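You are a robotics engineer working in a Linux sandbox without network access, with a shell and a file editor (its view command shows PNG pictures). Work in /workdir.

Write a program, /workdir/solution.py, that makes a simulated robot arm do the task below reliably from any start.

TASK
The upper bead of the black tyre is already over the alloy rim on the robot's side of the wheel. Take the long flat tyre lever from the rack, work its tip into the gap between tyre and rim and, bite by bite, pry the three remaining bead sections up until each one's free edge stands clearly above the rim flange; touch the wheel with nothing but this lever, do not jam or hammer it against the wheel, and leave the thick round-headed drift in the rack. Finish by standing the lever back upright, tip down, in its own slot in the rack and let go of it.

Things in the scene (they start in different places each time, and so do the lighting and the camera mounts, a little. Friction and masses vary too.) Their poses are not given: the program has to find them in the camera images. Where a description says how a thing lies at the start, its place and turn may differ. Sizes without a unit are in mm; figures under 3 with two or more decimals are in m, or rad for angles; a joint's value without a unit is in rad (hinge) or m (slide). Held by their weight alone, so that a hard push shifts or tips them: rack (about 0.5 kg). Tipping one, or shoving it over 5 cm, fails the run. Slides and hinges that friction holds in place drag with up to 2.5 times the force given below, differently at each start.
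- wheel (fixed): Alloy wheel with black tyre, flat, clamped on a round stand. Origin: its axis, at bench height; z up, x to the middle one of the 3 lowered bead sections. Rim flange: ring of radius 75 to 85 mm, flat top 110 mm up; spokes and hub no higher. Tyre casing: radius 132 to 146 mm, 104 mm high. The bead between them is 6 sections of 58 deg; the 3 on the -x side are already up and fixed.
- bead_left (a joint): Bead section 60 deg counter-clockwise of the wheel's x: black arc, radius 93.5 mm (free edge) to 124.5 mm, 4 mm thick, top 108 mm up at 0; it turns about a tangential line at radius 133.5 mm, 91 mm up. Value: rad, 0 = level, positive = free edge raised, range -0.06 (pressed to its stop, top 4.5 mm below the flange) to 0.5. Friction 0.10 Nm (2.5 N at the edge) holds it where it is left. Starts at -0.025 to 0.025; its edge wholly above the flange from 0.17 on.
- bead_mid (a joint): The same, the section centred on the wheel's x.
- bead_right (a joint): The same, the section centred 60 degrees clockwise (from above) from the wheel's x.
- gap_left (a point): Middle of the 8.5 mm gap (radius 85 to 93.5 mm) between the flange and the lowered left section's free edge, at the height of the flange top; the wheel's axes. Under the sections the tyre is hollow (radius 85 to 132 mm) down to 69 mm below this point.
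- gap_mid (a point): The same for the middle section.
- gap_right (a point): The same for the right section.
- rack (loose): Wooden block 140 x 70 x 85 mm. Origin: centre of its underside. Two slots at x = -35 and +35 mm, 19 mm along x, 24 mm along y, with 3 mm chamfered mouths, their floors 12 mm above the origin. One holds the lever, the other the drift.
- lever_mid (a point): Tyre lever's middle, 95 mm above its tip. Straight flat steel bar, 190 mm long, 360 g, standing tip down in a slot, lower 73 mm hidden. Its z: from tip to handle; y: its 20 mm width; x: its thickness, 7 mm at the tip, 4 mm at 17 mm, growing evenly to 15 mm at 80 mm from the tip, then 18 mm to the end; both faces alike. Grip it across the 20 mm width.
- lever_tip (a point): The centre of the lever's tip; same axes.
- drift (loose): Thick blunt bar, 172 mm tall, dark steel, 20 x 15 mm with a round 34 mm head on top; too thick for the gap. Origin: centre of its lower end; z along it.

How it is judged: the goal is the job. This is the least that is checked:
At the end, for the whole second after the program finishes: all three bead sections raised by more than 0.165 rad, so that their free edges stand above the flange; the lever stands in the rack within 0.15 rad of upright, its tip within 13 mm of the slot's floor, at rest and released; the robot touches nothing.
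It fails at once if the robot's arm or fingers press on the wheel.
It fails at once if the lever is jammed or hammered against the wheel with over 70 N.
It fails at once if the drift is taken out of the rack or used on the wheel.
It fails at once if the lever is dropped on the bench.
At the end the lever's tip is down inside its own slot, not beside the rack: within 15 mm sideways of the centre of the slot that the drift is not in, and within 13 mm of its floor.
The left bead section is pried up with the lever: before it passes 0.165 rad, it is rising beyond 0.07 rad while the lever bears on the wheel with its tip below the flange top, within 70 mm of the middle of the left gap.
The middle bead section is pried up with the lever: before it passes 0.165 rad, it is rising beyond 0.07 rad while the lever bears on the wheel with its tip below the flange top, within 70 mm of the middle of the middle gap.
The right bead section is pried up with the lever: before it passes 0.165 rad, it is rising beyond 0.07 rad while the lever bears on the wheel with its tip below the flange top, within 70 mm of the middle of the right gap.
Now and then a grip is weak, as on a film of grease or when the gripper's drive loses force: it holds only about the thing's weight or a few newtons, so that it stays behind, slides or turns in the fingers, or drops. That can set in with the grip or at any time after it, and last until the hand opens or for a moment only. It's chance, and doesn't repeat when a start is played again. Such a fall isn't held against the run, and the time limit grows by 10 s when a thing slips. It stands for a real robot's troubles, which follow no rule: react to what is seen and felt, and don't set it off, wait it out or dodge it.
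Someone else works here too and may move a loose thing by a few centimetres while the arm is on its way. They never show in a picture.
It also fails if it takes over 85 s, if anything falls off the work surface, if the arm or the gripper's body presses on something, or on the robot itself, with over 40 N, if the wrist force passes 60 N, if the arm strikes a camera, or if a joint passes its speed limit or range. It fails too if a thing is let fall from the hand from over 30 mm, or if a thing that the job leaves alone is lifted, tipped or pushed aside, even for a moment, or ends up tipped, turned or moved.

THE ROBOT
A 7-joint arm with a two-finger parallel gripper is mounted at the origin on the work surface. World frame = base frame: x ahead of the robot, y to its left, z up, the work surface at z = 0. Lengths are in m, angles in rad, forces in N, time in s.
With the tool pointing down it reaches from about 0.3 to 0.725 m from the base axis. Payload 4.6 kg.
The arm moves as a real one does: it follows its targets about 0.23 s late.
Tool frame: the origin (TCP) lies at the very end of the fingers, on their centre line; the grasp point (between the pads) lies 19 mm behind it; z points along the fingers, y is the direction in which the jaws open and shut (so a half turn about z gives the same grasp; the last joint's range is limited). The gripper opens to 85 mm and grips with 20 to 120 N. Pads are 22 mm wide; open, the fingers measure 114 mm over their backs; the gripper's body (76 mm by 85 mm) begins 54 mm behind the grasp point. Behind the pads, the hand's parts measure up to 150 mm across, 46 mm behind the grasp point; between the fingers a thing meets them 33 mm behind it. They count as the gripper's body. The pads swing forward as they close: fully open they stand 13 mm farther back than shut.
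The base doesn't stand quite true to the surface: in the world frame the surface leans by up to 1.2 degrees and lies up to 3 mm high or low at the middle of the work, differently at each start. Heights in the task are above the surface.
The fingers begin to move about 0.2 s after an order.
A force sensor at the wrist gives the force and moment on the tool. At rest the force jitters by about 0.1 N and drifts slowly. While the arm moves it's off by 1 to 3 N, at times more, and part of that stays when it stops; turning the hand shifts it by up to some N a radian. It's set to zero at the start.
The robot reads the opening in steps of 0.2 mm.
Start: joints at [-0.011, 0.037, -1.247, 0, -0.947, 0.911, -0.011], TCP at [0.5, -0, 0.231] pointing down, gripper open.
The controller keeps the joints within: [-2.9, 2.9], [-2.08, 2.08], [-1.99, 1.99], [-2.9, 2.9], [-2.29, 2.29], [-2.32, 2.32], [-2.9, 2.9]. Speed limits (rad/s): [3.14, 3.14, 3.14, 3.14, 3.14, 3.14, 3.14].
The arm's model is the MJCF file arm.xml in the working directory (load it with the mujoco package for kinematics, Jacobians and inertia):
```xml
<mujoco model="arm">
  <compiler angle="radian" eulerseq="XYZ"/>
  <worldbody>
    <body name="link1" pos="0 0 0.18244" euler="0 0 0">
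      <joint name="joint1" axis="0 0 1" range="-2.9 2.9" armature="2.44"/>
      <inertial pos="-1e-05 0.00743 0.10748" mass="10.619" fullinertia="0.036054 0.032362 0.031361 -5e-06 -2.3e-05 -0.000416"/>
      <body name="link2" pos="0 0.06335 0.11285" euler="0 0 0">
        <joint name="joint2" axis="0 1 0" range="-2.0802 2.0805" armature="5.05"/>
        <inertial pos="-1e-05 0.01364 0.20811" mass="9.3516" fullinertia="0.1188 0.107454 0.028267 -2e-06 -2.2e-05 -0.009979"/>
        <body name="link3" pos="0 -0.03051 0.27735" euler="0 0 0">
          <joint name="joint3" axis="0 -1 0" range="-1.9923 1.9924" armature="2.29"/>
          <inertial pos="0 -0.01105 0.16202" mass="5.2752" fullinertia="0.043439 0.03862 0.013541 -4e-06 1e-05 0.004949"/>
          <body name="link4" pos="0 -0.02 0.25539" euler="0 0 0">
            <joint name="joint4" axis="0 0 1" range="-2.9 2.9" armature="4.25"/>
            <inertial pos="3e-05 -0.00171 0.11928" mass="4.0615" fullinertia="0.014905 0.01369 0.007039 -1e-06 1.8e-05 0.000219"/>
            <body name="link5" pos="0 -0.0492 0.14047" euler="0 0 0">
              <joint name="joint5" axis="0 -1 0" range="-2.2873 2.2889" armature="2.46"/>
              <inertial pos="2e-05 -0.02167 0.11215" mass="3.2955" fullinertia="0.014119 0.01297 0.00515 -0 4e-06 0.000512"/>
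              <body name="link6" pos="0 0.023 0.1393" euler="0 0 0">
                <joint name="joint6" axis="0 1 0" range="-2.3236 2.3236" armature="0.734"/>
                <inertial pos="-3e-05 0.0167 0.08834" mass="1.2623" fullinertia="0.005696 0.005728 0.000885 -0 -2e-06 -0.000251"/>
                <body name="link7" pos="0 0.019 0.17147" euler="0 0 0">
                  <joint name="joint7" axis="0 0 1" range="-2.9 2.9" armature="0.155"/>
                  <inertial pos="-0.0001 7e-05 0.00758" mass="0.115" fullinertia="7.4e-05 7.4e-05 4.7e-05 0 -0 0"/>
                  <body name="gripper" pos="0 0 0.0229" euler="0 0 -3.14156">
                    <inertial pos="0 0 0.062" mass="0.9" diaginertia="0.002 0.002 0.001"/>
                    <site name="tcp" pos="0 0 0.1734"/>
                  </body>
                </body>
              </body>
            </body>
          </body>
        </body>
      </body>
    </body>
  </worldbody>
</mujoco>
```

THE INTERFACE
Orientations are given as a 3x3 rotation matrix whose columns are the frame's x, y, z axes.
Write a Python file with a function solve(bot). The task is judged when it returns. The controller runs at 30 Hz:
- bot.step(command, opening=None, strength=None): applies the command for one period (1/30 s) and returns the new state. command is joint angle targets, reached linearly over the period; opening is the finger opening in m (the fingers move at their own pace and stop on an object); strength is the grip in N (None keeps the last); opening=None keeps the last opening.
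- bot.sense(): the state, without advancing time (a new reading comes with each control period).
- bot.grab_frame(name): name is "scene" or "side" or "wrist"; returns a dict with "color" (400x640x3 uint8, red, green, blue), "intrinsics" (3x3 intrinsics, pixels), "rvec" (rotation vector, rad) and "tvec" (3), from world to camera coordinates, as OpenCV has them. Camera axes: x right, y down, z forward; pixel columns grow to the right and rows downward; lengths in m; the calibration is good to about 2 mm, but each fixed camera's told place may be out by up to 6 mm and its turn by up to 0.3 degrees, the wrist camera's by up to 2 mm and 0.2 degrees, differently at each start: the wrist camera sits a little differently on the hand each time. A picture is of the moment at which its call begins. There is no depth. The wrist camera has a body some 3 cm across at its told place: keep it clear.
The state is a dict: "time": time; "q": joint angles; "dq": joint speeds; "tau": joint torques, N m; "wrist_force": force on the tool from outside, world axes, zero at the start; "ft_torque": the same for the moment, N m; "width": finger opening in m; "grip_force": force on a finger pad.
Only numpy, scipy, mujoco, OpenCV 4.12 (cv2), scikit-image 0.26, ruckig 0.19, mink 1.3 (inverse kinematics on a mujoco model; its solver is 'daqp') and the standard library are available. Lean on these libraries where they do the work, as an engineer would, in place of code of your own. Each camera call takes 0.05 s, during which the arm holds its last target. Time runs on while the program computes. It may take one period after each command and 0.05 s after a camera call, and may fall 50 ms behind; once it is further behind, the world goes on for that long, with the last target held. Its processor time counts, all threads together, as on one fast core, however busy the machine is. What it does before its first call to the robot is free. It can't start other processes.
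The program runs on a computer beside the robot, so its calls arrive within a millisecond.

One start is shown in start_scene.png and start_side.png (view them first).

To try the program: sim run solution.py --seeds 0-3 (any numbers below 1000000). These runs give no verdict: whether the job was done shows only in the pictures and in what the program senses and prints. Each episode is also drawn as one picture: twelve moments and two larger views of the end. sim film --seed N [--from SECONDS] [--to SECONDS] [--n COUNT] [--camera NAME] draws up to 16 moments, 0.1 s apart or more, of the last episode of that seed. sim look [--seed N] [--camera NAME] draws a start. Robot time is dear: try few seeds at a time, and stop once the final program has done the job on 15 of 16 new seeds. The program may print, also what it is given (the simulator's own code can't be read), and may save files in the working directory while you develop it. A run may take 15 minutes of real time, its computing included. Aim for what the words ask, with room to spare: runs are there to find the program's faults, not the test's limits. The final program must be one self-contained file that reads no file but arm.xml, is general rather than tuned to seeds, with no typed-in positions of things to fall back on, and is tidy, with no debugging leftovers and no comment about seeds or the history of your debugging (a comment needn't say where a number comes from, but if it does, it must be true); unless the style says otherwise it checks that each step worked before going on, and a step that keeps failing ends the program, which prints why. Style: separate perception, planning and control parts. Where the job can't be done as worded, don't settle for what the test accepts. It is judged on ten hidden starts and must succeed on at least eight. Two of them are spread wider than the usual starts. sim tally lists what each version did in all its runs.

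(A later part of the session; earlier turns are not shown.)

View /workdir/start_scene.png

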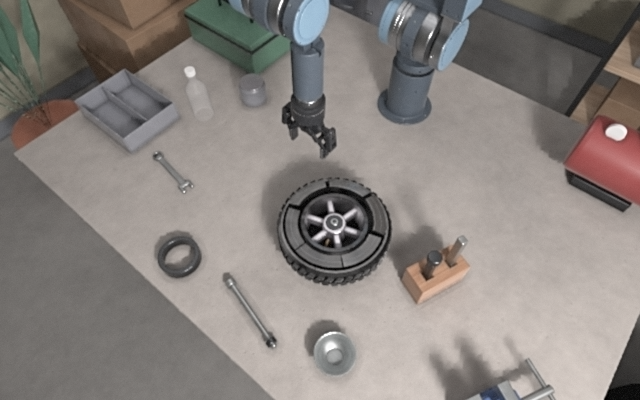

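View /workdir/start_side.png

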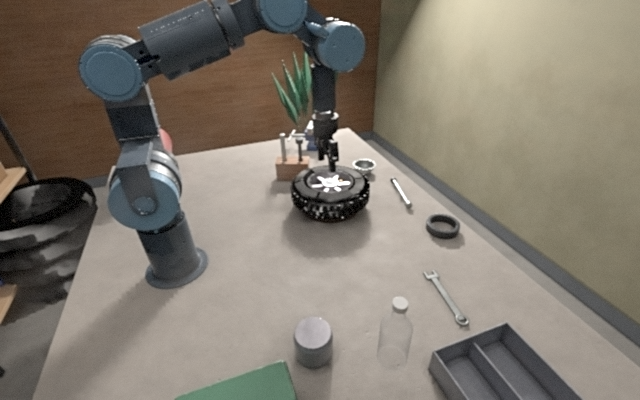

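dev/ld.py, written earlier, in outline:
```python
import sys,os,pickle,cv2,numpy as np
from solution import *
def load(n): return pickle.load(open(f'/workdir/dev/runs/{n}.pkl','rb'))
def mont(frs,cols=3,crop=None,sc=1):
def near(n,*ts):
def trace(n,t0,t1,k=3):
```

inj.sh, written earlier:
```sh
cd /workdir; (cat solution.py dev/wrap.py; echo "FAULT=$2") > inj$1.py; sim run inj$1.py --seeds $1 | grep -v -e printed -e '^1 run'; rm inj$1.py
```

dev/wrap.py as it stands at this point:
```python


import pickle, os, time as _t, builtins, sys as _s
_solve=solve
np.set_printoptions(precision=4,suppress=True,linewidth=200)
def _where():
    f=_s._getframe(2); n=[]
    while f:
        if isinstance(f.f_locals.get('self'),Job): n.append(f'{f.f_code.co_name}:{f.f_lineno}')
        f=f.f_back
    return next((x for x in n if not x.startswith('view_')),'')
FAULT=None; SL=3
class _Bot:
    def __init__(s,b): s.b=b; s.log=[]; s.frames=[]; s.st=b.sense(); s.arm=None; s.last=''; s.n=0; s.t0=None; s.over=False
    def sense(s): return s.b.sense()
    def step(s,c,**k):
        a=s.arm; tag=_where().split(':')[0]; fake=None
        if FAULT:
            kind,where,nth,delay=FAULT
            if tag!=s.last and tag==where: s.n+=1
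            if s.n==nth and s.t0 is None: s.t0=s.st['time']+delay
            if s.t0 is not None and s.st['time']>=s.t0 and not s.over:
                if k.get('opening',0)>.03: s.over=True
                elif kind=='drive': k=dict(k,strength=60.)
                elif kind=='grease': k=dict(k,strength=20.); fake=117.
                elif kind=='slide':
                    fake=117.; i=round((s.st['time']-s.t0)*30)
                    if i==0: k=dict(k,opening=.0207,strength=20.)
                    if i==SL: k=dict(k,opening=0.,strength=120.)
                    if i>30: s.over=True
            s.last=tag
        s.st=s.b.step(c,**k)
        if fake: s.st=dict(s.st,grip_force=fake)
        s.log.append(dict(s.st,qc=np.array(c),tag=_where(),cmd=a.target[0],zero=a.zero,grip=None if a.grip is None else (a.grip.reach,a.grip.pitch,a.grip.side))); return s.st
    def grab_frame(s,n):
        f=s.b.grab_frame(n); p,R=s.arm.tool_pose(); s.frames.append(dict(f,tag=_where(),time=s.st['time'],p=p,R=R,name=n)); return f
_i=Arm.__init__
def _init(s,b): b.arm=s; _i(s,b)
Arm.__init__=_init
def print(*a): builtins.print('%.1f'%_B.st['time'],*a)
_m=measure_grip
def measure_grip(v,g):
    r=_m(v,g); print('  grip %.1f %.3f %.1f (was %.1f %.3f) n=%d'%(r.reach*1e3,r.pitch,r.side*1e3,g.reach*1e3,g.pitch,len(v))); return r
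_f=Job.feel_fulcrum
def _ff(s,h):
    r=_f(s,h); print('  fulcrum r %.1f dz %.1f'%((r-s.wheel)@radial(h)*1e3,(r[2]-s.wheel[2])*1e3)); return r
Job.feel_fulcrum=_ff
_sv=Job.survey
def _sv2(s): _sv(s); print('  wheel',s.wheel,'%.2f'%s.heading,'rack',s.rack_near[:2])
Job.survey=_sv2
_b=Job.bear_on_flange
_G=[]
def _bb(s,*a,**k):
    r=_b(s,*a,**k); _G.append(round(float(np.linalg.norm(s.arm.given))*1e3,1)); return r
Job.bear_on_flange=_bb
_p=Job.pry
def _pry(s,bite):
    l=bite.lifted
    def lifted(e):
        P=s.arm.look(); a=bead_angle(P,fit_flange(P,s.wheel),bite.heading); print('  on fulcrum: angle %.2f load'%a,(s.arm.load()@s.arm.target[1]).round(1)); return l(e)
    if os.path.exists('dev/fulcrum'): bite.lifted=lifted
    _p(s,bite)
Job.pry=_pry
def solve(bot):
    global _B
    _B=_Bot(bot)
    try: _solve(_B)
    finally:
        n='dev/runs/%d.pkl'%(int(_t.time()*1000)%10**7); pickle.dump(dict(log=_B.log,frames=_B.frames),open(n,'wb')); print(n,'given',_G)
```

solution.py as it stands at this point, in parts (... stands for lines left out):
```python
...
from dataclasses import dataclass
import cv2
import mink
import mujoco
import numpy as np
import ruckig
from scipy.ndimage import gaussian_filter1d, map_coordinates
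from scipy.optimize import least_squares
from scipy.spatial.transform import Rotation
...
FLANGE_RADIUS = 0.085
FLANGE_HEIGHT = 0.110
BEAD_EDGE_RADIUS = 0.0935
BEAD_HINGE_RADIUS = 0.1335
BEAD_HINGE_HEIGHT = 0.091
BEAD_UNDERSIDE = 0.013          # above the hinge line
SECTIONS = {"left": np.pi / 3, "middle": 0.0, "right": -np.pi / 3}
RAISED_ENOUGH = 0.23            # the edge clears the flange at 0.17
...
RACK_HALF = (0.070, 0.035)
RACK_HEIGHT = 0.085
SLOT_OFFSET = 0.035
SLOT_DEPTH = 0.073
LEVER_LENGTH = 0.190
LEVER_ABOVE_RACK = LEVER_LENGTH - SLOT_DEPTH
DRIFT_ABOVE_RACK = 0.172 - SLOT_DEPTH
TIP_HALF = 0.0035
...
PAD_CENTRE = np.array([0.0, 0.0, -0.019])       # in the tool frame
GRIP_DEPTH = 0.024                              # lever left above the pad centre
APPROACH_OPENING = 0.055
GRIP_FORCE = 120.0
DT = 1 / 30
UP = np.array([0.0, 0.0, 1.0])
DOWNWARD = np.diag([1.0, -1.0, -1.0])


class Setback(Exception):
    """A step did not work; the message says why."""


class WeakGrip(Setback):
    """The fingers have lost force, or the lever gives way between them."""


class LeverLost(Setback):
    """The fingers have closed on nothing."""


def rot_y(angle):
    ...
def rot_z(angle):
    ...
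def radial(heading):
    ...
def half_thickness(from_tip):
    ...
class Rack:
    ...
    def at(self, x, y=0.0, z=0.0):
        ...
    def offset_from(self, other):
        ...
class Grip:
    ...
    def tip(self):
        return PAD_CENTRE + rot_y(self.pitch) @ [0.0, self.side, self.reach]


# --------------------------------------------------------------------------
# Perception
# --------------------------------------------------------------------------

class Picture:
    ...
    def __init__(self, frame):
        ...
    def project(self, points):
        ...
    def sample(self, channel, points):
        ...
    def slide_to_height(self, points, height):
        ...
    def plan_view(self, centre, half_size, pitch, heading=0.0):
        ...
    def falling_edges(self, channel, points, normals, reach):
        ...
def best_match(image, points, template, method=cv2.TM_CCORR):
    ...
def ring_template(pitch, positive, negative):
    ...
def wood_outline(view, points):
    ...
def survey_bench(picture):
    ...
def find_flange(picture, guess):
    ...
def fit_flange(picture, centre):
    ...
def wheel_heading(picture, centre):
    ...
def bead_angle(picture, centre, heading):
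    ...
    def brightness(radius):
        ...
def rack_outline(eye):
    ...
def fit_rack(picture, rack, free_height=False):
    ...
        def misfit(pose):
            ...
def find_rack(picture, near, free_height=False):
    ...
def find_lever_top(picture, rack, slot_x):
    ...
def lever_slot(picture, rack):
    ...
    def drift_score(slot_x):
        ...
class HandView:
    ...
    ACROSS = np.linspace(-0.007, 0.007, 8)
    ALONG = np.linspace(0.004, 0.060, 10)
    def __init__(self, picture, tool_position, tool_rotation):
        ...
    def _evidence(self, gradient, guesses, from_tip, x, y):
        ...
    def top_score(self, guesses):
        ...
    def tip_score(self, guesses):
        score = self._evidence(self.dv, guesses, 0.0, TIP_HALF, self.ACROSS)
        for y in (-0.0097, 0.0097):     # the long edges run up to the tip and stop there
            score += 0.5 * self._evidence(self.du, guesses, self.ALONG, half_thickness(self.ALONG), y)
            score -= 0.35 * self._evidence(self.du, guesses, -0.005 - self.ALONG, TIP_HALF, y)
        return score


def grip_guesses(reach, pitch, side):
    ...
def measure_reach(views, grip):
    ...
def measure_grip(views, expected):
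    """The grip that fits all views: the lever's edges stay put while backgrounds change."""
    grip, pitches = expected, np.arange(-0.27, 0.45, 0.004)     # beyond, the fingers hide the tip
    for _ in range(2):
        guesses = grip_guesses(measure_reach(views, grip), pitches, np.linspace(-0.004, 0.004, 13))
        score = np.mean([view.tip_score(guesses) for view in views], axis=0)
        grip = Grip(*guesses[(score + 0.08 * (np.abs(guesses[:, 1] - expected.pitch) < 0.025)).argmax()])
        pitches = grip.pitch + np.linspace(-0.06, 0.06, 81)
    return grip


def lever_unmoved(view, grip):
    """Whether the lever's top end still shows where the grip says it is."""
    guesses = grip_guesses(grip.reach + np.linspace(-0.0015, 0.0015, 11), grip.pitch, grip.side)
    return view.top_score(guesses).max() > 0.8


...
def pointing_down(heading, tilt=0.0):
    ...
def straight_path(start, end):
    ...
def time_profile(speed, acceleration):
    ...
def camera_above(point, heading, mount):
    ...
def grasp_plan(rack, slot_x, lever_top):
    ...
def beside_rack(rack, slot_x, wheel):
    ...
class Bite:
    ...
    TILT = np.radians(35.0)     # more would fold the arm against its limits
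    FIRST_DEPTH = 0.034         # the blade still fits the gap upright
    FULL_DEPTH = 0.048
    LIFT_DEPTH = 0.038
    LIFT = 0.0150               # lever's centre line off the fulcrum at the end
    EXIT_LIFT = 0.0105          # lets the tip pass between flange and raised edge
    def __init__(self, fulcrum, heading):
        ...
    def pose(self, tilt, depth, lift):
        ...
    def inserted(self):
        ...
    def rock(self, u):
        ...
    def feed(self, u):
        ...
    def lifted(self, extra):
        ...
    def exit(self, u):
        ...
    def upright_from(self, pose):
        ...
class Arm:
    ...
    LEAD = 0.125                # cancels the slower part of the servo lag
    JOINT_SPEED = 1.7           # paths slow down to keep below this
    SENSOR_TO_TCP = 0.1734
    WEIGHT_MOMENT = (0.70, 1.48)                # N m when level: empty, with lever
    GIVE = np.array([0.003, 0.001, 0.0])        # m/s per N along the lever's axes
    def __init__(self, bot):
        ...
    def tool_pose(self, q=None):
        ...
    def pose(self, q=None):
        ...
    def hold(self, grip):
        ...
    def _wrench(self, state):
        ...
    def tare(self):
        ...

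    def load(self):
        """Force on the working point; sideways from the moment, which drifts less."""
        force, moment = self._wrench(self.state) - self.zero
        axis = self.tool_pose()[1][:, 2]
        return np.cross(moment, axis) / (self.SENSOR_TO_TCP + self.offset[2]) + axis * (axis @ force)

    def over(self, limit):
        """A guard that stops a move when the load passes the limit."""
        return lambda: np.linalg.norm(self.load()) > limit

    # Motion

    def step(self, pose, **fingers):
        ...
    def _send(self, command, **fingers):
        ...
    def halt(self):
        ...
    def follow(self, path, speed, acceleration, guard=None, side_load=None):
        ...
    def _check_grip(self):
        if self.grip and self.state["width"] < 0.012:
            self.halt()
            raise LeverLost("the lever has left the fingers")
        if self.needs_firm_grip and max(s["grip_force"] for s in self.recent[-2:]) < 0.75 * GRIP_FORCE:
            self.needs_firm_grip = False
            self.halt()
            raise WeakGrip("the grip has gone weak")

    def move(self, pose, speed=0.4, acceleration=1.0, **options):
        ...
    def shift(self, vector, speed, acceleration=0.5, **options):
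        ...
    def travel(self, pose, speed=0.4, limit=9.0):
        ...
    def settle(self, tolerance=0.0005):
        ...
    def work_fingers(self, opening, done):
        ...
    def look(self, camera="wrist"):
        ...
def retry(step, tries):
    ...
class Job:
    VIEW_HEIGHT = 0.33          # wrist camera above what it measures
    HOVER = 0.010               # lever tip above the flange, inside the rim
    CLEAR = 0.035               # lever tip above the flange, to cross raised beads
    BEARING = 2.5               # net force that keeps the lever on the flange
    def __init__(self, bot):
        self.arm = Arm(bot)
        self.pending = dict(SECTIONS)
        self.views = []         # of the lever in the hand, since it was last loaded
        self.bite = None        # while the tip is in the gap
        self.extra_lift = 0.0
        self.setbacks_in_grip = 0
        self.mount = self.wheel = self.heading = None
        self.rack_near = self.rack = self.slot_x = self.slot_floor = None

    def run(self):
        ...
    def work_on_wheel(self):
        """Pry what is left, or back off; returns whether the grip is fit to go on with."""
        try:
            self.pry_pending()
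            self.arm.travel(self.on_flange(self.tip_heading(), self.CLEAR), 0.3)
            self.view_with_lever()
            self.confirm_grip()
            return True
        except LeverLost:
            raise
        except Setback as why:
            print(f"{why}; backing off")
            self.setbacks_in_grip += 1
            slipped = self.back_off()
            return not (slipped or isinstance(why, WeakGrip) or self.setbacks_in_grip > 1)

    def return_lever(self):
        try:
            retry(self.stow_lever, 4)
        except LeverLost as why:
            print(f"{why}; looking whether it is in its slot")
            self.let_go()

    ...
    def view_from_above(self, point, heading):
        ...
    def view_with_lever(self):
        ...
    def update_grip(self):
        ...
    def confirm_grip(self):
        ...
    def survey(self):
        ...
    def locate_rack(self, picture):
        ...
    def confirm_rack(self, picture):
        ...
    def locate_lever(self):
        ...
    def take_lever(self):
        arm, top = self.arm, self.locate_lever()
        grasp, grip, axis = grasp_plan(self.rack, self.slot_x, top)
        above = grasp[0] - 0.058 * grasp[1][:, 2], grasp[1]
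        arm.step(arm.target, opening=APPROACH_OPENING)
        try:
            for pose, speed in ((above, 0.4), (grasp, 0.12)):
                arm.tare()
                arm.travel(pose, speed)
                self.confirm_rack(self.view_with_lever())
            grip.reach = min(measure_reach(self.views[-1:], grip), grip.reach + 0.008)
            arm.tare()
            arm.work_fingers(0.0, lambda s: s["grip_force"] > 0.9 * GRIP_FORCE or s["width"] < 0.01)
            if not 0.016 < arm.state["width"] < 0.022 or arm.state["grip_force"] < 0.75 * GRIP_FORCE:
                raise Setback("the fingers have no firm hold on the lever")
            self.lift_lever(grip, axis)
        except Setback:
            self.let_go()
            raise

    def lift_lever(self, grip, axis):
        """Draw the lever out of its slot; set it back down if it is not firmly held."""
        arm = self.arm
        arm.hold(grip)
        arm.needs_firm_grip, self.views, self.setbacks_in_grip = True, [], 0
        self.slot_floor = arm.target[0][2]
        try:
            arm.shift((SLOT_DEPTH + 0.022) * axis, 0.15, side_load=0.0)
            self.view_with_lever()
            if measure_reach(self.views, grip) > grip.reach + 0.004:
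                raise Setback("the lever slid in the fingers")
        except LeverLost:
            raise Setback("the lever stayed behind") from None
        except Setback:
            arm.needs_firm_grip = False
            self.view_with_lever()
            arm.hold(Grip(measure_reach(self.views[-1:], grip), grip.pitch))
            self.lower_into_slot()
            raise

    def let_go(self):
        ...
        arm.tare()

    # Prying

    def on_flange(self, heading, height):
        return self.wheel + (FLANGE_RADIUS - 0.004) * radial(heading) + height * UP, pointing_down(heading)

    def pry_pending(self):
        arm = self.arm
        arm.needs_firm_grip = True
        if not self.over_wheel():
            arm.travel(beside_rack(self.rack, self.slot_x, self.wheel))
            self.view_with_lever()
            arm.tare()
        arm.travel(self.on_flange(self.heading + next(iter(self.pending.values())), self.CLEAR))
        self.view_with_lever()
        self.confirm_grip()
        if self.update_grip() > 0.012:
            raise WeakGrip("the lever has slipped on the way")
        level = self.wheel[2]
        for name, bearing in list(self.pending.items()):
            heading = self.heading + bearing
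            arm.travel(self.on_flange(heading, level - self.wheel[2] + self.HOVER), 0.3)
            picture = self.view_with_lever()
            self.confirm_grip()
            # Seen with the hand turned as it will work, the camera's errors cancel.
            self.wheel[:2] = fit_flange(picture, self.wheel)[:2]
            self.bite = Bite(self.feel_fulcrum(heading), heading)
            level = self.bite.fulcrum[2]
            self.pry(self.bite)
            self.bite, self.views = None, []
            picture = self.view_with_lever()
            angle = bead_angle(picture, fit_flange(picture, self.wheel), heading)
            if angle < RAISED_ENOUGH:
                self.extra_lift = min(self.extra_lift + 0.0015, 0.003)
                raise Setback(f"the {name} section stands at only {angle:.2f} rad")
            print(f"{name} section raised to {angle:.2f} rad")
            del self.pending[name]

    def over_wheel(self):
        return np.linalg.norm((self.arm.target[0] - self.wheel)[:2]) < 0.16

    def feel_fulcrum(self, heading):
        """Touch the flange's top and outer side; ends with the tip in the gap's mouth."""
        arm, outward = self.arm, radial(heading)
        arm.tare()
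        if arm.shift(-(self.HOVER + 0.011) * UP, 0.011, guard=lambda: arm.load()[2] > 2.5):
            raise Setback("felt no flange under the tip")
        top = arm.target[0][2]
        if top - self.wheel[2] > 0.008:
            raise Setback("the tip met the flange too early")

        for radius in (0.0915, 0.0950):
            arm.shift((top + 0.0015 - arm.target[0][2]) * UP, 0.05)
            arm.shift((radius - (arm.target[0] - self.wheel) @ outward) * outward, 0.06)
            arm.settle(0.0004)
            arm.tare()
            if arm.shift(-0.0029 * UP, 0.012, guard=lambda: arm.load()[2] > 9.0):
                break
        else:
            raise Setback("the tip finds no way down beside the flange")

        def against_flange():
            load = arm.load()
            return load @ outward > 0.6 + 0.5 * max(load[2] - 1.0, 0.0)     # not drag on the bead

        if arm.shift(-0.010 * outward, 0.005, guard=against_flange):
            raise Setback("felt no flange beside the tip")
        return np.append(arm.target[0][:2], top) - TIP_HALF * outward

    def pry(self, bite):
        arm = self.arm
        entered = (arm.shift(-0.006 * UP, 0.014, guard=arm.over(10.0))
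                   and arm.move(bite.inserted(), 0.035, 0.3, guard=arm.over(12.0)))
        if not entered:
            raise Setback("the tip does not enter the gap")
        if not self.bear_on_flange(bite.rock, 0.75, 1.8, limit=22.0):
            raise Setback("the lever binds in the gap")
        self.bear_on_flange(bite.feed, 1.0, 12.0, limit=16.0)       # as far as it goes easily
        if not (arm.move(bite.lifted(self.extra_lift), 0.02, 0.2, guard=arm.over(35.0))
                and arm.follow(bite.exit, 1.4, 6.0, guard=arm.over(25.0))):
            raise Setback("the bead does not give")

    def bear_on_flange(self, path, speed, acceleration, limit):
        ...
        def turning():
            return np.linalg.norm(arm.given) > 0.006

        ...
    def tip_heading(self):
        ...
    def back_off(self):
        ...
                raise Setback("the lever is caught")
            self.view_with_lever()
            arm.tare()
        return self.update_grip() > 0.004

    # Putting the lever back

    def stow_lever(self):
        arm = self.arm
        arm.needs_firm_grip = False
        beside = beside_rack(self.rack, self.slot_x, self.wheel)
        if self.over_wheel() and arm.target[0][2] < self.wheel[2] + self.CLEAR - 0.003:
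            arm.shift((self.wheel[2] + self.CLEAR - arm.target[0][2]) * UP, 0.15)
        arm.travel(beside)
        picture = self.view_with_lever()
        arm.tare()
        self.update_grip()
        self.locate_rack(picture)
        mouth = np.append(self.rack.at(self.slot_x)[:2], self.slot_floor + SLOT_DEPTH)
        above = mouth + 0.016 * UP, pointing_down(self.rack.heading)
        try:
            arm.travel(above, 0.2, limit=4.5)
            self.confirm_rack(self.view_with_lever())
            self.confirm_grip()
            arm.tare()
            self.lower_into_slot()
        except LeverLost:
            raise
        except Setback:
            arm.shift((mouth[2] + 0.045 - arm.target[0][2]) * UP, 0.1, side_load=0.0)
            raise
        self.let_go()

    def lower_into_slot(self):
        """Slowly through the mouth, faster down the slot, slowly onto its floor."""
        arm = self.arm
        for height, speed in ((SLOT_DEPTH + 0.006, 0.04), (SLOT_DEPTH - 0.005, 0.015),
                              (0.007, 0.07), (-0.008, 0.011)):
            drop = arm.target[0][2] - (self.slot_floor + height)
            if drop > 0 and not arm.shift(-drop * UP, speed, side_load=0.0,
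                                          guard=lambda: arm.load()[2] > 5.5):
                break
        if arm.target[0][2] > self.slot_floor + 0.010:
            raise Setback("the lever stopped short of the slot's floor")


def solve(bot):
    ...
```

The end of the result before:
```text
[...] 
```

```bash
cd /workdir; python - <<'E'
s=open('solution.py').read()
def rep(a,b,n=1):
    global s
    assert s.count(a)==n,(s.count(a),a); s=s.replace(a,b)
rep('''class WeakGrip(Setback):
    """The fingers have lost force, or the lever gives way between them."""
''','''class GripForceLow(Setback):
    """The fingers press with less than the force ordered."""


class GripGivesWay(Setback):
    """The lever turns or slides in fingers that press as ordered."""
''')
rep('raise WeakGrip("the grip has gone weak")','raise GripForceLow("the fingers have lost force")')
rep('''        if self.needs_firm_grip and max(s["grip_force"] for s in self.recent[-2:]) < 0.75 * GRIP_FORCE:''','''        if self.needs_firm_grip and not self.presses_firmly():''')
rep('''    def over(self, limit):''','''    def presses_firmly(self):
        return max(state["grip_force"] for state in self.recent[-2:]) > 0.75 * GRIP_FORCE

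    def over(self, limit):''')
rep('''or arm.state["grip_force"] < 0.75 * GRIP_FORCE:''','or not arm.presses_firmly():')
s=s.replace("raise WeakGrip(","raise GripGivesWay(")
rep('''            self.setbacks_in_grip += 1
            slipped = self.back_off()
            return not (slipped or isinstance(why, WeakGrip) or self.setbacks_in_grip > 1)
''','''            self.setbacks_in_grip += 1
            slipped = self.back_off()
            if isinstance(why, GripGivesWay) or self.setbacks_in_grip > 2:
                return False
            if isinstance(why, GripForceLow):   # that explains a slip, now measured
                return self.arm.presses_firmly() and self.arm.grip.usable
            return not slipped
''')
rep('''        return PAD_CENTRE + rot_y(self.pitch) @ [0.0, self.side, self.reach]
''','''        return PAD_CENTRE + rot_y(self.pitch) @ [0.0, self.side, self.reach]

    @property
    def usable(self):
        """Deep and straight enough to pry with."""
        return self.reach < 0.178 and -0.10 < self.pitch < 0.05
''')
rep('''            score -= 0.35 * self._evidence(self.du, guesses, -0.005 - self.ALONG, TIP_HALF, y)
''','''            score -= 0.35 * self._evidence(self.du, guesses, -0.005 - self.ALONG, TIP_HALF, y)
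        for y in (-0.016, 0.016):       # a background edge would run on to either side
            score -= 0.25 * self._evidence(self.dv, guesses, 0.0, TIP_HALF, y + self.ACROSS / 2)
''')
rep("np.arange(-0.27, 0.45, 0.004)","np.arange(-0.33, 0.33, 0.004)")
rep('''score + 0.08 * (np.abs(guesses[:, 1] - expected.pitch) < 0.025)''','''score + 0.08 * (np.abs(guesses[:, 1] - expected.pitch) < 0.015)''')
rep("pitches = grip.pitch + np.linspace(-0.06, 0.06, 81)","pitches = grip.pitch + np.linspace(-0.045, 0.045, 61)")
rep("np.linspace(-0.0015, 0.0015, 11)","np.linspace(-0.0025, 0.0025, 17)")
rep('''load @ outward > 0.6 + 0.5 * max(load[2] - 1.0, 0.0)     # not drag on the bead''','''load @ outward > 1.5 + 0.4 * max(load[2] - 2.0, 0.0)     # not drag on the bead''')
rep('''        if arm.shift(-0.010 * outward, 0.005, guard=against_flange):
            raise Setback("felt no flange beside the tip")
        return np.append(arm.target[0][:2], top) - TIP_HALF * outward
''','''        if arm.shift(-0.009 * outward, 0.006, guard=against_flange):
            raise GripGivesWay("the tip does not bear against the flange")
        spring = 0.0006         # the pads yield about this much to the touch
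        return np.append(arm.target[0][:2], top) - (TIP_HALF - spring) * outward
''')
rep("np.linalg.norm(arm.given) > 0.006","np.linalg.norm(arm.given) > 0.0045")
rep('''        if not (arm.move(bite.lifted(self.extra_lift), 0.02, 0.2, guard=arm.over(35.0))
                and arm.follow(bite.exit, 1.4, 6.0, guard=arm.over(25.0))):
            raise Setback("the bead does not give")
''','''        if not arm.move(bite.lifted(self.extra_lift), 0.02, 0.2, guard=arm.over(35.0)):
            raise Setback("the bead does not give")
        if untouched and arm.load() @ arm.target[1][:, 0] > -1.0:
            raise GripGivesWay("the lever carries no load from the bead")
        if not arm.follow(bite.exit, 1.4, 6.0, guard=arm.over(25.0)):
            raise Setback("the lever is caught under the bead")
''')
rep("def pry(self, bite):","def pry(self, bite, untouched):")
rep("bite.rock, 0.75, 1.8,","bite.rock, 0.85, 2.0,")
a=s.index("        level = self.wheel[2]\n"); b=s.index("    def over_wheel")
s=s[:a]+'''        for name, bearing in list(self.pending.items()):
            angle = self.raise_section(name, self.heading + bearing)
            if angle < RAISED_ENOUGH:
                self.extra_lift = min(self.extra_lift + 0.0015, 0.003)
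                raise Setback(f"the {name} section stands at only {angle:.2f} rad")
            print(f"{name} section raised to {angle:.2f} rad")
            del self.pending[name]

    def raise_section(self, name, heading):
        """Take one bite; returns the angle at which the section is then seen to stand."""
        self.arm.travel(self.on_flange(heading, self.HOVER), 0.3)
        picture = self.view_with_lever()
        self.confirm_grip()
        # Seen with the hand turned as it will work, the camera's errors cancel.
        centre = fit_flange(picture, self.wheel)
        self.wheel[:2] = centre[:2]
        untouched = name not in self.bitten
        if not untouched:
            angle = bead_angle(picture, centre, heading)
            if angle > RAISED_ENOUGH + 0.05:    # this steep view reads a little high
                return angle
        self.bite = Bite(self.feel_fulcrum(heading), heading)
        self.bitten.add(name)
        self.pry(self.bite, untouched)
        self.bite, self.views = None, []
        picture = self.view_with_lever()
        return bead_angle(picture, fit_flange(picture, self.wheel), heading)

'''+s[b:]
rep("        self.views = []         # of","        self.bitten = set()\n        self.views = []         # of")
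rep("mouth + 0.016 * UP","mouth + 0.014 * UP")
rep('''((SLOT_DEPTH + 0.006, 0.04), (SLOT_DEPTH - 0.005, 0.015),
                              (0.007, 0.07), (-0.008, 0.011)):''','''((SLOT_DEPTH - 0.004, 0.02), (0.006, 0.10), (-0.008, 0.012)):''')
open('solution.py','w').write(s)
w=open('dev/wrap.py').read()
w=w.replace("def _pry(s,bite):","def _pry(s,bite,u):").replace("_p(s,bite)","_p(s,bite,u)")
w=w.replace("elif kind=='drive': k=dict(k,strength=60.)","elif kind=='drive': fake=60.\n                elif kind=='blip': fake=60. if s.st['time']<s.t0+.3 else None")
open('dev/wrap.py','w').write(w)
E
cd dev; cat > t12.py <<'E'
from ld import *
import glob
for fn in sorted(glob.glob('runs/[56]*.pkl')):
    n=fn[5:-4]; D=load(n); F=D['frames']; out=[]
    g0=None
    for i,f in enumerate(F):
        t=f['tag'].split(':')[0]; p=F[i-1]['tag'].split(':')[0]
        first=(t=='pry_pending' and F[i-2]['tag'].startswith('lift')); st=(t=='stow_lever' and p!='stow_lever'); bo=(t==p=='back_off')
        if first or st or bo:
            l=[l for l in D['log'] if l['time']<=f['time']+1e-6][-1]
            if not l['grip']: continue
            V=[HandView(Picture(x),x['p'],x['R']) for x in F[i-(1 if bo else 2):i+1]]; e=Grip(*l['grip']) if (first or g0 is None) else g0; g=measure_grip(V,e)
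            if first: g0=g
            G=grip_guesses(g.reach,np.arange(-.33,.33,.004),np.linspace(-.004,.004,13)); sc=np.mean([v.tip_score(G) for v in V],0)
            out.append('%s %.1f %.3f %.1f (%.2f/%.2f)'%(t[:2],g.reach*1e3,g.pitch,g.side*1e3,sc[abs(G[:,1]-g.pitch)<.008].max(),sc[abs(G[:,1]-g.pitch)>.016].max()))
    print(n,' | '.join(out))
E
python t12.py
```

```text
5317838 pr 166.7 -0.063 0.0 (1.12/0.94) | st 166.4 -0.058 0.0 (1.30/1.13)
5319214 pr 166.1 -0.030 -0.7 (0.99/1.04) | st 165.2 -0.027 -0.7 (1.25/0.98)
5324788 pr 165.5 -0.050 -0.7 (1.04/0.91) | st 165.8 -0.051 -0.7 (1.15/0.93)
5335948 pr 168.8 -0.052 0.7 (1.10/1.02) | ba 169.4 -0.023 0.7 (1.03/0.84) | st 168.2 -0.055 1.3 (1.14/0.90)
5375055 
5397474 pr 170.0 -0.050 -1.3 (1.21/1.23) | st 169.7 -0.051 -0.7 (1.25/1.18)
5530828 pr 170.9 -0.046 0.0 (1.09/0.97) | st 171.2 -0.046 0.0 (1.18/0.98)
5532025 pr 168.5 -0.051 0.7 (1.14/0.98) | st 168.5 -0.054 2.0 (0.99/0.87)
5534576 pr 165.8 -0.058 2.0 (1.28/0.93) | st 166.1 -0.058 2.0 (1.33/1.13)
5548855 pr 170.6 -0.068 0.0 (1.11/0.93) | st 169.7 -0.070 0.7 (1.30/0.99)
5669148 pr 168.5 -0.024 0.7 (1.20/0.98) | st 168.5 -0.031 0.7 (1.29/1.11)
5670089 pr 167.3 -0.059 0.0 (1.11/1.09) | st 167.0 -0.059 -0.7 (1.23/1.19)
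5671521 pr 167.6 -0.055 1.3 (1.00/0.89) | st 167.0 -0.056 1.3 (1.17/1.10)
5675946 pr 167.0 -0.035 1.3 (1.27/1.16) | st 166.4 -0.038 1.3 (1.39/1.16)
5737375 pr 167.3 -0.036 1.3 (0.99/0.82) | st 167.3 -0.036 1.3 (1.13/0.89)
5743435 pr 166.1 -0.054 0.7 (1.13/0.91) | st 166.7 -0.052 0.7 (1.24/1.04)
5748222 pr 169.7 -0.026 -0.7 (1.08/1.10) | st 169.1 -0.029 -0.7 (1.17/1.13)
5748594 pr 168.8 -0.046 -2.0 (1.13/0.93) | st 169.4 -0.043 -2.0 (1.19/0.91)
5900323 pr 168.5 -0.038 1.3 (1.10/1.10) | st 168.8 -0.038 2.0 (1.37/1.17)
6001072 pr 169.4 -0.050 1.3 (0.93/0.96) | ba 168.5 -0.055 2.0 (1.07/1.09) | ba 169.4 0.009 1.3 (1.10/0.97) | st 170.6 0.005 0.7 (0.95/0.80) | pr 167.9 -0.002 2.0 (0.93/0.86) | st 167.9 0.004 2.0 (1.17/0.95)
6136010 pr 167.3 -0.051 1.3 (1.22/1.00) | ba 172.1 -0.021 -4.0 (1.13/1.01) | st 172.1 -0.015 2.0 (0.95/0.86) | pr 167.6 -0.002 1.3 (1.21/1.00) | ba 173.3 0.010 2.7 (1.08/1.04) | st 172.7 -0.009 1.3 (1.21/0.95) | pr 167.3 -0.007 1.3 (1.23/0.94) | st 167.6 -0.002 1.3 (1.47/0.99)
```

```bash
cd /workdir/dev; cat > t13.py <<'E'
from ld import *
rows=[]
pit=np.arange(-.33,.33,.002)
for n,t,reach,side in((5397474,13.7,.170,-.001),(5748222,46.4,.169,-.0007),(5319214,9.7,.166,-.0007),(6136010,23.8,.166,.0013),(6001072,9.2,.1685,.0013)):
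    F=load(n)['frames']; i=min(range(len(F)),key=lambda i:abs(F[i]['time']-t)); row=[]
    for f in F[i-2:i+1]:
        V=HandView(Picture(f),f['p'],f['R']); G=grip_guesses(reach,pit,side); sc=V.tip_score(G)
        uv=V.picture.project(f['p']+np.array([Grip(*g).tip+[.0035,0,0] for g in G])@f['R'].T)
        im=cv2.resize(f['color'][110:250,300:380,::-1],None,fx=2.5,fy=2.5); pad=np.full((350,150,3),255,np.uint8)
        cv2.polylines(pad,[np.c_[30+sc*70,(uv[:,1]-110+.5)*2.5].astype(np.int32)],False,(0,0,255)); row+=[im,pad]
    rows.append(np.hstack(row))
rows.append(rows[0]*0)
cv2.imwrite('../m.png',np.hstack([np.vstack(rows[:3]),np.vstack(rows[3:])]))
E
python t13.py
```

View /workdir/m.png

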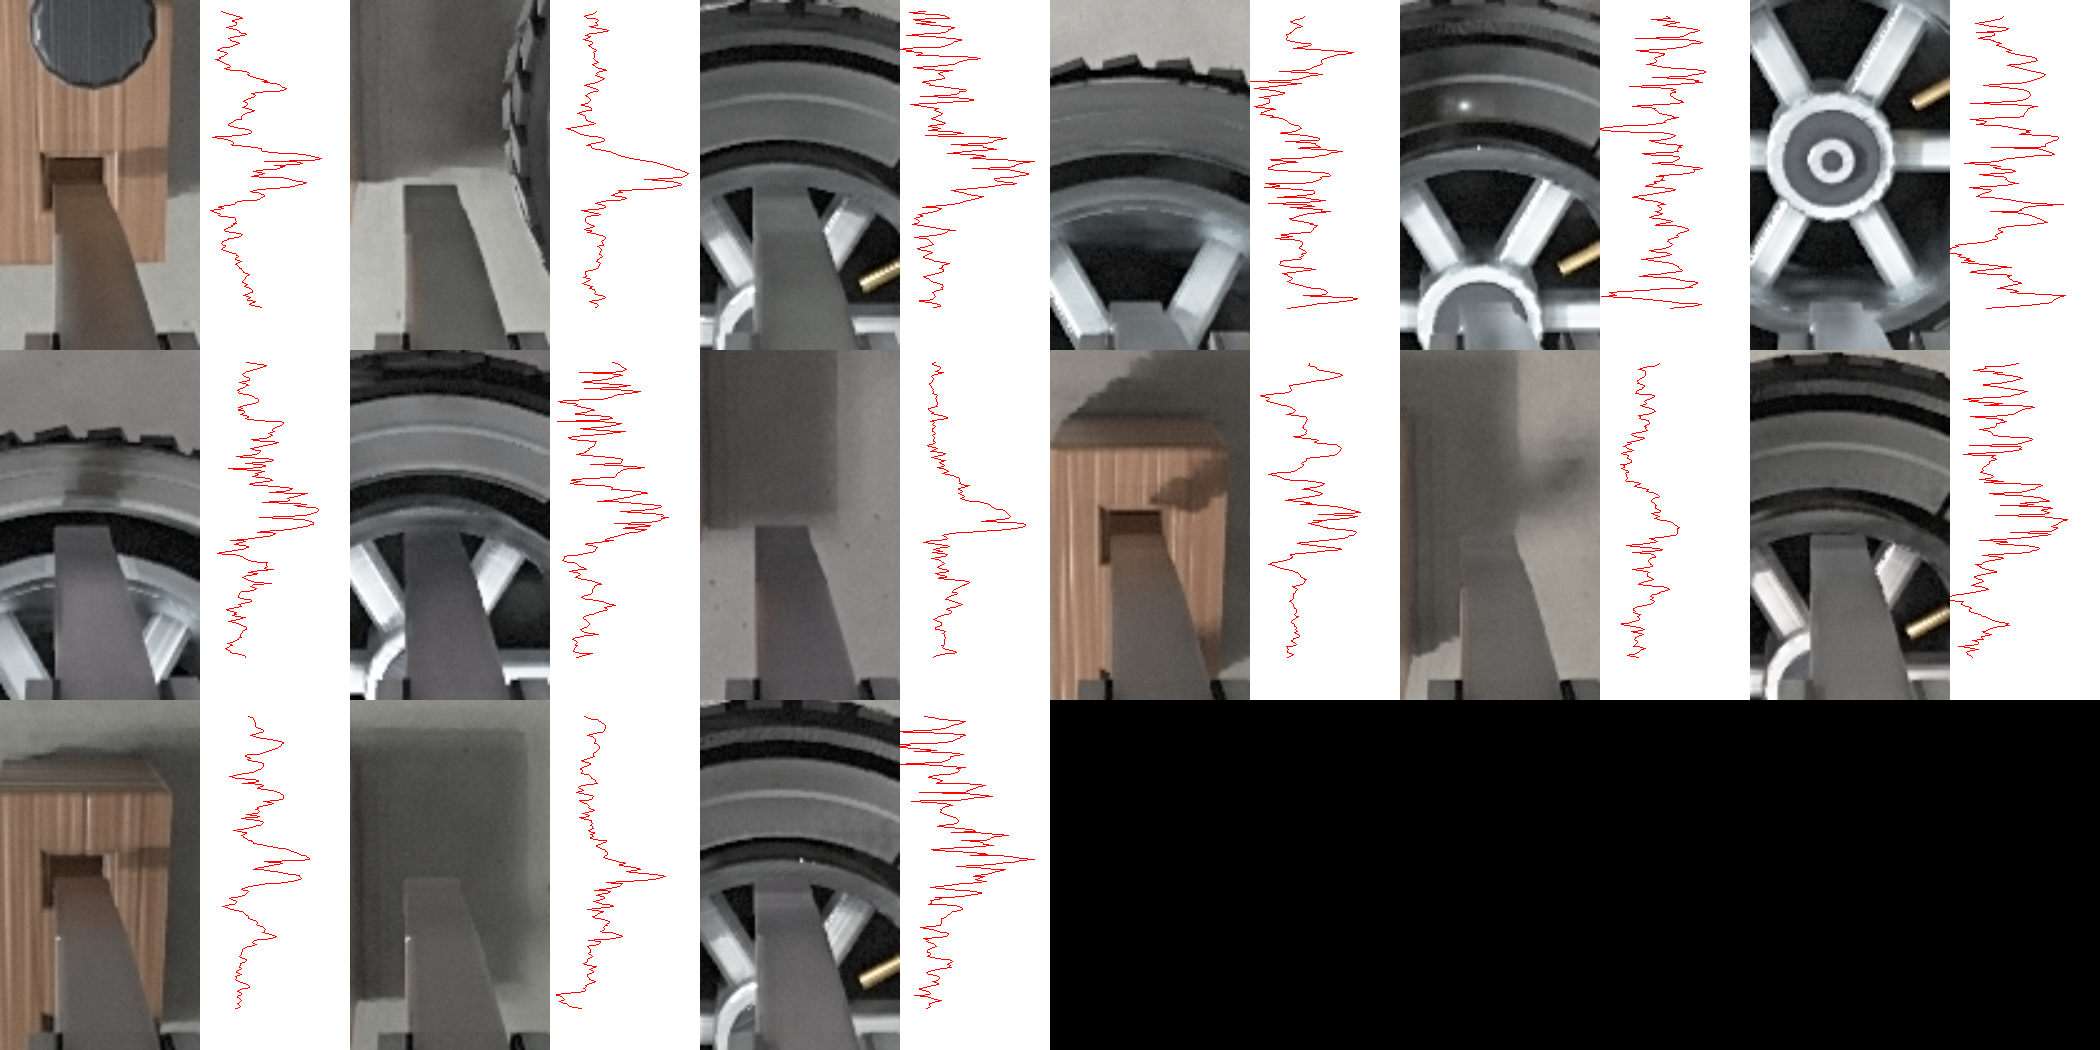

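```bash
cd /workdir; python - <<'E'
s=open('solution.py').read()
def rep(a,b,n=1):
    global s
    assert s.count(a)==n,(s.count(a),a); s=s.replace(a,b)
rep('''        for y in (-0.016, 0.016):       # a background edge would run on to either side
            score -= 0.25 * self._evidence(self.dv, guesses, 0.0, TIP_HALF, y + self.ACROSS / 2)
        return score
''','''        # The lever's face is smooth: an edge across it speaks against the guess.
        inside = [self._evidence(self.dv, guesses + [0.0, -turn, 0.0], 0.0, TIP_HALF, self.ACROSS[1:-1])
                  for turn in np.arange(0.016, 0.06, 0.008)]
        return score - 0.8 * np.max(inside, axis=0)
''')
rep("np.linspace(-0.004, 0.004, 13))\n        score","np.linspace(-0.004, 0.004, 9))\n        score")
open('solution.py','w').write(s)
E
cd dev; python t12.py; python t13.py; python -c "
from ld import *
import time
F=load(5397474)['frames'][8:11]; t=time.time(); V=[HandView(Picture(x),x['p'],x['R']) for x in F]; print(time.time()-t); measure_grip(V,Grip()); print(time.time()-t)"
```

View /workdir/m.png

```text
5317838 pr 166.7 -0.058 0.0 (0.91/0.64) | st 166.4 -0.058 0.0 (1.06/0.73)
5319214 pr 166.1 -0.030 -1.0 (0.68/0.64) | st 165.2 -0.028 -1.0 (0.95/0.62)
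5324788 pr 165.5 -0.051 0.0 (0.61/0.60) | st 165.8 -0.051 0.0 (0.81/0.58)
5335948 pr 168.8 -0.055 1.0 (0.98/0.68) | ba 168.5 -0.032 1.0 (0.79/0.74) | st 168.5 -0.055 2.0 (1.01/0.56)
5375055 
5397474 pr 170.0 -0.052 -1.0 (0.93/0.75) | st 170.0 -0.051 -1.0 (1.14/0.84)
5530828 pr 170.9 -0.047 0.0 (0.83/0.72) | st 171.2 -0.047 0.0 (0.86/0.61)
5532025 pr 168.5 -0.050 1.0 (0.99/0.67) | st 168.5 -0.050 2.0 (0.86/0.53)
5534576 pr 165.8 -0.059 2.0 (1.06/0.66) | st 166.1 -0.058 2.0 (0.97/0.67)
5548855 pr 170.6 -0.068 0.0 (0.90/0.76) | st 169.4 -0.067 1.0 (0.97/0.63)
5669148 pr 168.5 -0.031 1.0 (0.85/0.58) | st 168.5 -0.031 1.0 (0.97/0.72)
5670089 pr 167.3 -0.059 0.0 (0.89/0.71) | st 167.0 -0.058 -1.0 (1.00/0.82)
5671521 pr 167.3 -0.060 2.0 (0.94/0.51) | st 167.0 -0.058 1.0 (1.09/0.81)
5675946 pr 167.3 -0.035 1.0 (1.10/0.67) | st 166.7 -0.035 1.0 (1.23/0.80)
5737375 pr 167.0 -0.036 1.0 (0.66/0.70) | st 167.3 -0.036 1.0 (0.84/0.62)
5743435 pr 166.1 -0.052 1.0 (0.71/0.65) | st 166.7 -0.052 0.0 (0.95/0.62)
5748222 pr 169.7 -0.034 0.0 (1.05/0.59) | st 170.0 -0.034 -1.0 (1.04/0.84)
5748594 pr 168.8 -0.044 -2.0 (0.76/0.58) | st 169.1 -0.044 -2.0 (0.97/0.56)
5900323 pr 168.5 -0.038 2.0 (0.84/0.57) | st 167.9 -0.039 2.0 (1.13/0.70)
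6001072 pr 169.7 -0.051 1.0 (0.63/0.70) | ba 168.8 -0.050 2.0 (0.80/0.71) | ba 170.6 0.001 1.0 (0.67/0.64) | st 170.6 0.001 1.0 (0.65/0.58) | pr 167.9 -0.002 2.0 (0.74/0.66) | st 167.9 0.002 2.0 (0.89/0.63)
6136010 pr 167.0 -0.052 1.0 (1.08/0.46) | ba 170.0 -0.136 -2.0 (0.85/0.80) | st 169.1 -0.135 0.0 (0.63/0.65) | pr 167.3 -0.006 2.0 (1.07/0.59) | ba 172.7 -0.010 1.0 (0.96/0.71) | st 172.7 -0.010 1.0 (1.10/0.53) | pr 167.3 -0.007 1.0 (1.09/0.51) | st 167.6 -0.002 1.0 (1.15/0.57)
0.017327070236206055
0.08126997947692871
```

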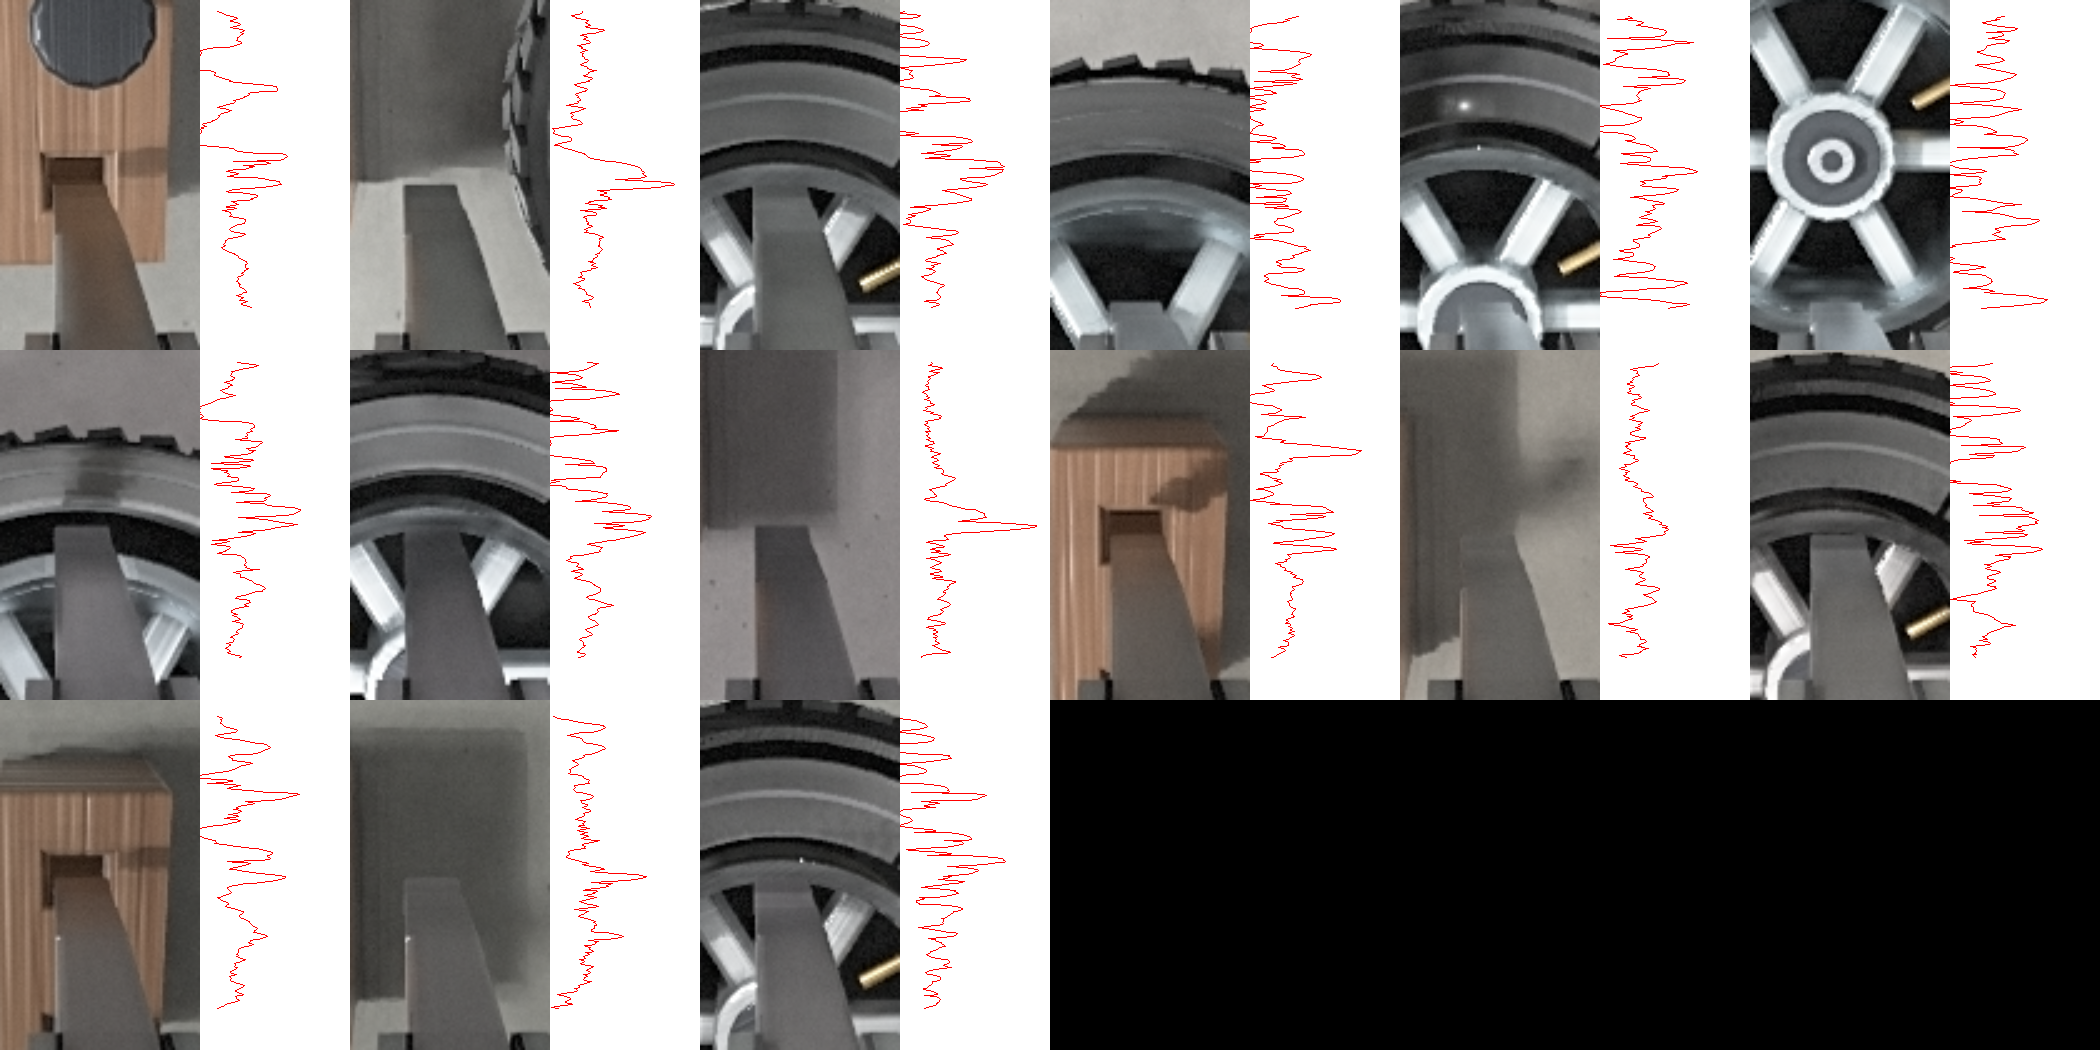

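```bash
cd /workdir; python - <<'E'
s=open('solution.py').read()
def rep(a,b,n=1):
    global s
    assert s.count(a)==n,(s.count(a),a); s=s.replace(a,b)
a=s.index("    def stow_lever(self):"); b=s.index("        mouth = np.append")
s=s[:a]+'''    def measure_beside_rack(self):
        """Measure the grip over bare bench, from two spots if it has given trouble."""
        arm = self.arm
        position, rotation = beside_rack(self.rack, self.slot_x, self.wheel)
        nearer = position - 0.07 * radial(np.arctan2(position[1], position[0]))
        for _ in range(3):
            if self.setbacks_in_grip:
                self.views = []
                arm.travel((nearer, rotation), 0.3)
                self.view_with_lever()
            arm.travel((position, rotation))
            picture = self.view_with_lever()
            arm.tare()
            if self.update_grip() < 0.010:
                return picture
            self.setbacks_in_grip += 1
        raise Setback("the lever does not stay put in the fingers")

    def stow_lever(self):
        arm = self.arm
        arm.needs_firm_grip = False
        if self.over_wheel() and arm.target[0][2] < self.wheel[2] + self.CLEAR - 0.003:
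            arm.shift((self.wheel[2] + self.CLEAR - arm.target[0][2]) * UP, 0.15)
        self.locate_rack(self.measure_beside_rack())
'''+s[b:]
rep('''        except Setback:
            arm.shift((mouth[2]''','''        except Setback:
            self.setbacks_in_grip += 1
            arm.shift((mouth[2]''')
open('solution.py','w').write(s)
E
(sh inj.sh 23 "('drive','bear_on_flange',2,2.3)" > o1; sh inj.sh 24 "('blip','pry',2,1.3)" > o2; sh inj.sh 25 "('slide','raise_section',3,0.6)" >o3;  sh inj.sh 26 "('drive','pry_pending',1,0.4)" >o4); cat o1 o2 o3 o4; rm o?
```

```text
seed 23: ran (78.05 s, 0.05 s of it while the program computed)
  peaks (forces smoothed over 0.04 s; joint_speed as a share of its limit): {'wrist_N': 16.72, 'joint_speed': 0.57}
    0.9   wheel [ 0.5006 -0.031   0.1156] 0.03 rack [0.585  0.3725]
    9.9   grip 168.5 -0.030 2.0 (was 168.8 -0.029) n=3
    13.8   fulcrum r 85.1 dz -3.0
    20.0 left section raised to 0.31 rad
    24.8   fulcrum r 85.0 dz -1.9
    28.8 the fingers have lost force; backing off
    33.0   grip 168.2 -0.026 1.0 (was 168.5 -0.030) n=2
    35.4   grip 168.5 -0.032 2.0 (was 168.2 -0.026) n=2
    46.8   grip 168.2 -0.026 1.0 (was 169.1 -0.021) n=3
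    50.7   fulcrum r 83.9 dz -1.6
    57.0 middle section raised to 0.32 rad
    61.8   fulcrum r 83.7 dz -1.2
    68.1 right section raised to 0.31 rad
    71.0   grip 168.8 -0.022 2.0 (was 168.2 -0.026) n=3
    76.7 the lever stands in its slot
    76.7 dev/runs/6404776.pkl given [0.9, 0.8, 0.9, 1.0, 0.1, 1.9, 0.8]
seed 23 drawn, picture: /workdir/pics/film_33_23.png
seed 24: stopped at 85.00 s: out of time (85.0 s)
  peaks (forces smoothed over 0.04 s; joint_speed as a share of its limit): {'wrist_N': 17.66, 'joint_speed': 0.55}
    1.4   wheel [ 0.4868 -0.139   0.1075] -0.44 rack [0.5948 0.2997]
    9.8   grip 168.5 -0.032 -2.0 (was 168.5 -0.029) n=3
    13.4   fulcrum r 85.7 dz -0.5
    18.9 the fingers have lost force; backing off
    23.0   grip 168.2 -0.071 0.0 (was 168.5 -0.032) n=2
    23.9   grip 167.3 -0.070 0.0 (was 168.2 -0.071) n=3
    27.8   fulcrum r 87.5 dz 0.6
    34.5 left section raised to 0.48 rad
    39.9 the tip does not bear against the flange; backing off
    42.0   grip 164.6 -0.160 3.0 (was 167.3 -0.070) n=2
    44.5   grip 167.6 -0.033 -2.0 (was 164.6 -0.160) n=2
    46.1   grip 168.5 -0.032 -2.0 (was 167.6 -0.033) n=2
    57.5   grip 167.6 -0.014 -2.0 (was 167.6 -0.012) n=3
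    61.1   fulcrum r 85.2 dz -0.9
    67.3 middle section raised to 0.28 rad
    72.0   fulcrum r 84.9 dz -2.5
    78.7 right section raised to 0.33 rad
    81.6   grip 167.6 -0.012 -2.0 (was 167.6 -0.014) n=3
    85.0 dev/runs/6527325.pkl given [1.0, 0.8, 2.4, 1.4, 0.8, 0.7, 0.9, 1.1]
seed 24 drawn, picture: /workdir/pics/film_34_24.png
seed 25: ran (51.12 s)
  peaks (forces smoothed over 0.04 s; joint_speed as a share of its limit): {'wrist_N': 13.83, 'joint_speed': 0.57}
    1.4   wheel [ 0.4891 -0.1277  0.1123] -0.41 rack [0.5132 0.2078]
    9.7   grip 168.2 -0.055 0.0 (was 169.4 -0.050) n=3
    13.4   fulcrum r 85.4 dz -2.6
    19.7 left section raised to 0.31 rad
    24.5   fulcrum r 85.0 dz -2.4
    30.8 middle section raised to 0.30 rad
    34.4 felt no flange under the tip; backing off
    36.5   grip 181.7 -0.092 1.0 (was 168.2 -0.055) n=2
    38.6   grip 182.9 -0.091 0.0 (was 181.7 -0.092) n=2
    40.1 touched something on the way; trying again
    41.8   grip 182.9 -0.086 0.0 (was 182.9 -0.091) n=2
    43.4 touched something on the way; trying again
    45.1   grip 182.6 -0.092 0.0 (was 182.9 -0.086) n=2
    46.6 touched something on the way; trying again
    48.3   grip 182.9 -0.092 0.0 (was 182.6 -0.092) n=2
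    49.8 stopped: touched something on the way
    49.8 dev/runs/6605181.pkl given [0.6, 0.6, 1.3, 0.3]
seed 25 drawn, picture: /workdir/pics/film_35_25.png
seed 26: ran (65.05 s)
  peaks (forces smoothed over 0.04 s; joint_speed as a share of its limit): {'wrist_N': 15.02, 'joint_speed': 0.56}
    1.6   wheel [ 0.518  -0.1928  0.11  ] -0.46 rack [0.4642 0.3773]
    8.4 the fingers have lost force; backing off
    10.0   grip 167.6 -0.048 1.0 (was 168.8 -0.046) n=2
    11.6   grip 167.9 -0.047 0.0 (was 167.6 -0.048) n=2
    22.9   grip 167.9 0.002 1.0 (was 168.8 0.000) n=3
    26.5   fulcrum r 85.6 dz -1.6
    33.2 left section raised to 0.34 rad
    37.8   fulcrum r 85.6 dz -1.0
    44.5 middle section raised to 0.37 rad
    48.8   fulcrum r 85.5 dz -0.4
    55.2 right section raised to 0.32 rad
    58.3   grip 167.3 0.002 2.0 (was 167.9 0.002) n=3
    63.7 the lever stands in its slot
    63.7 dev/runs/6708216.pkl given [1.0, 1.0, 1.3, 0.4, 2.1, 1.0]
seed 26 drawn, picture: /workdir/pics/film_36_26.png
```

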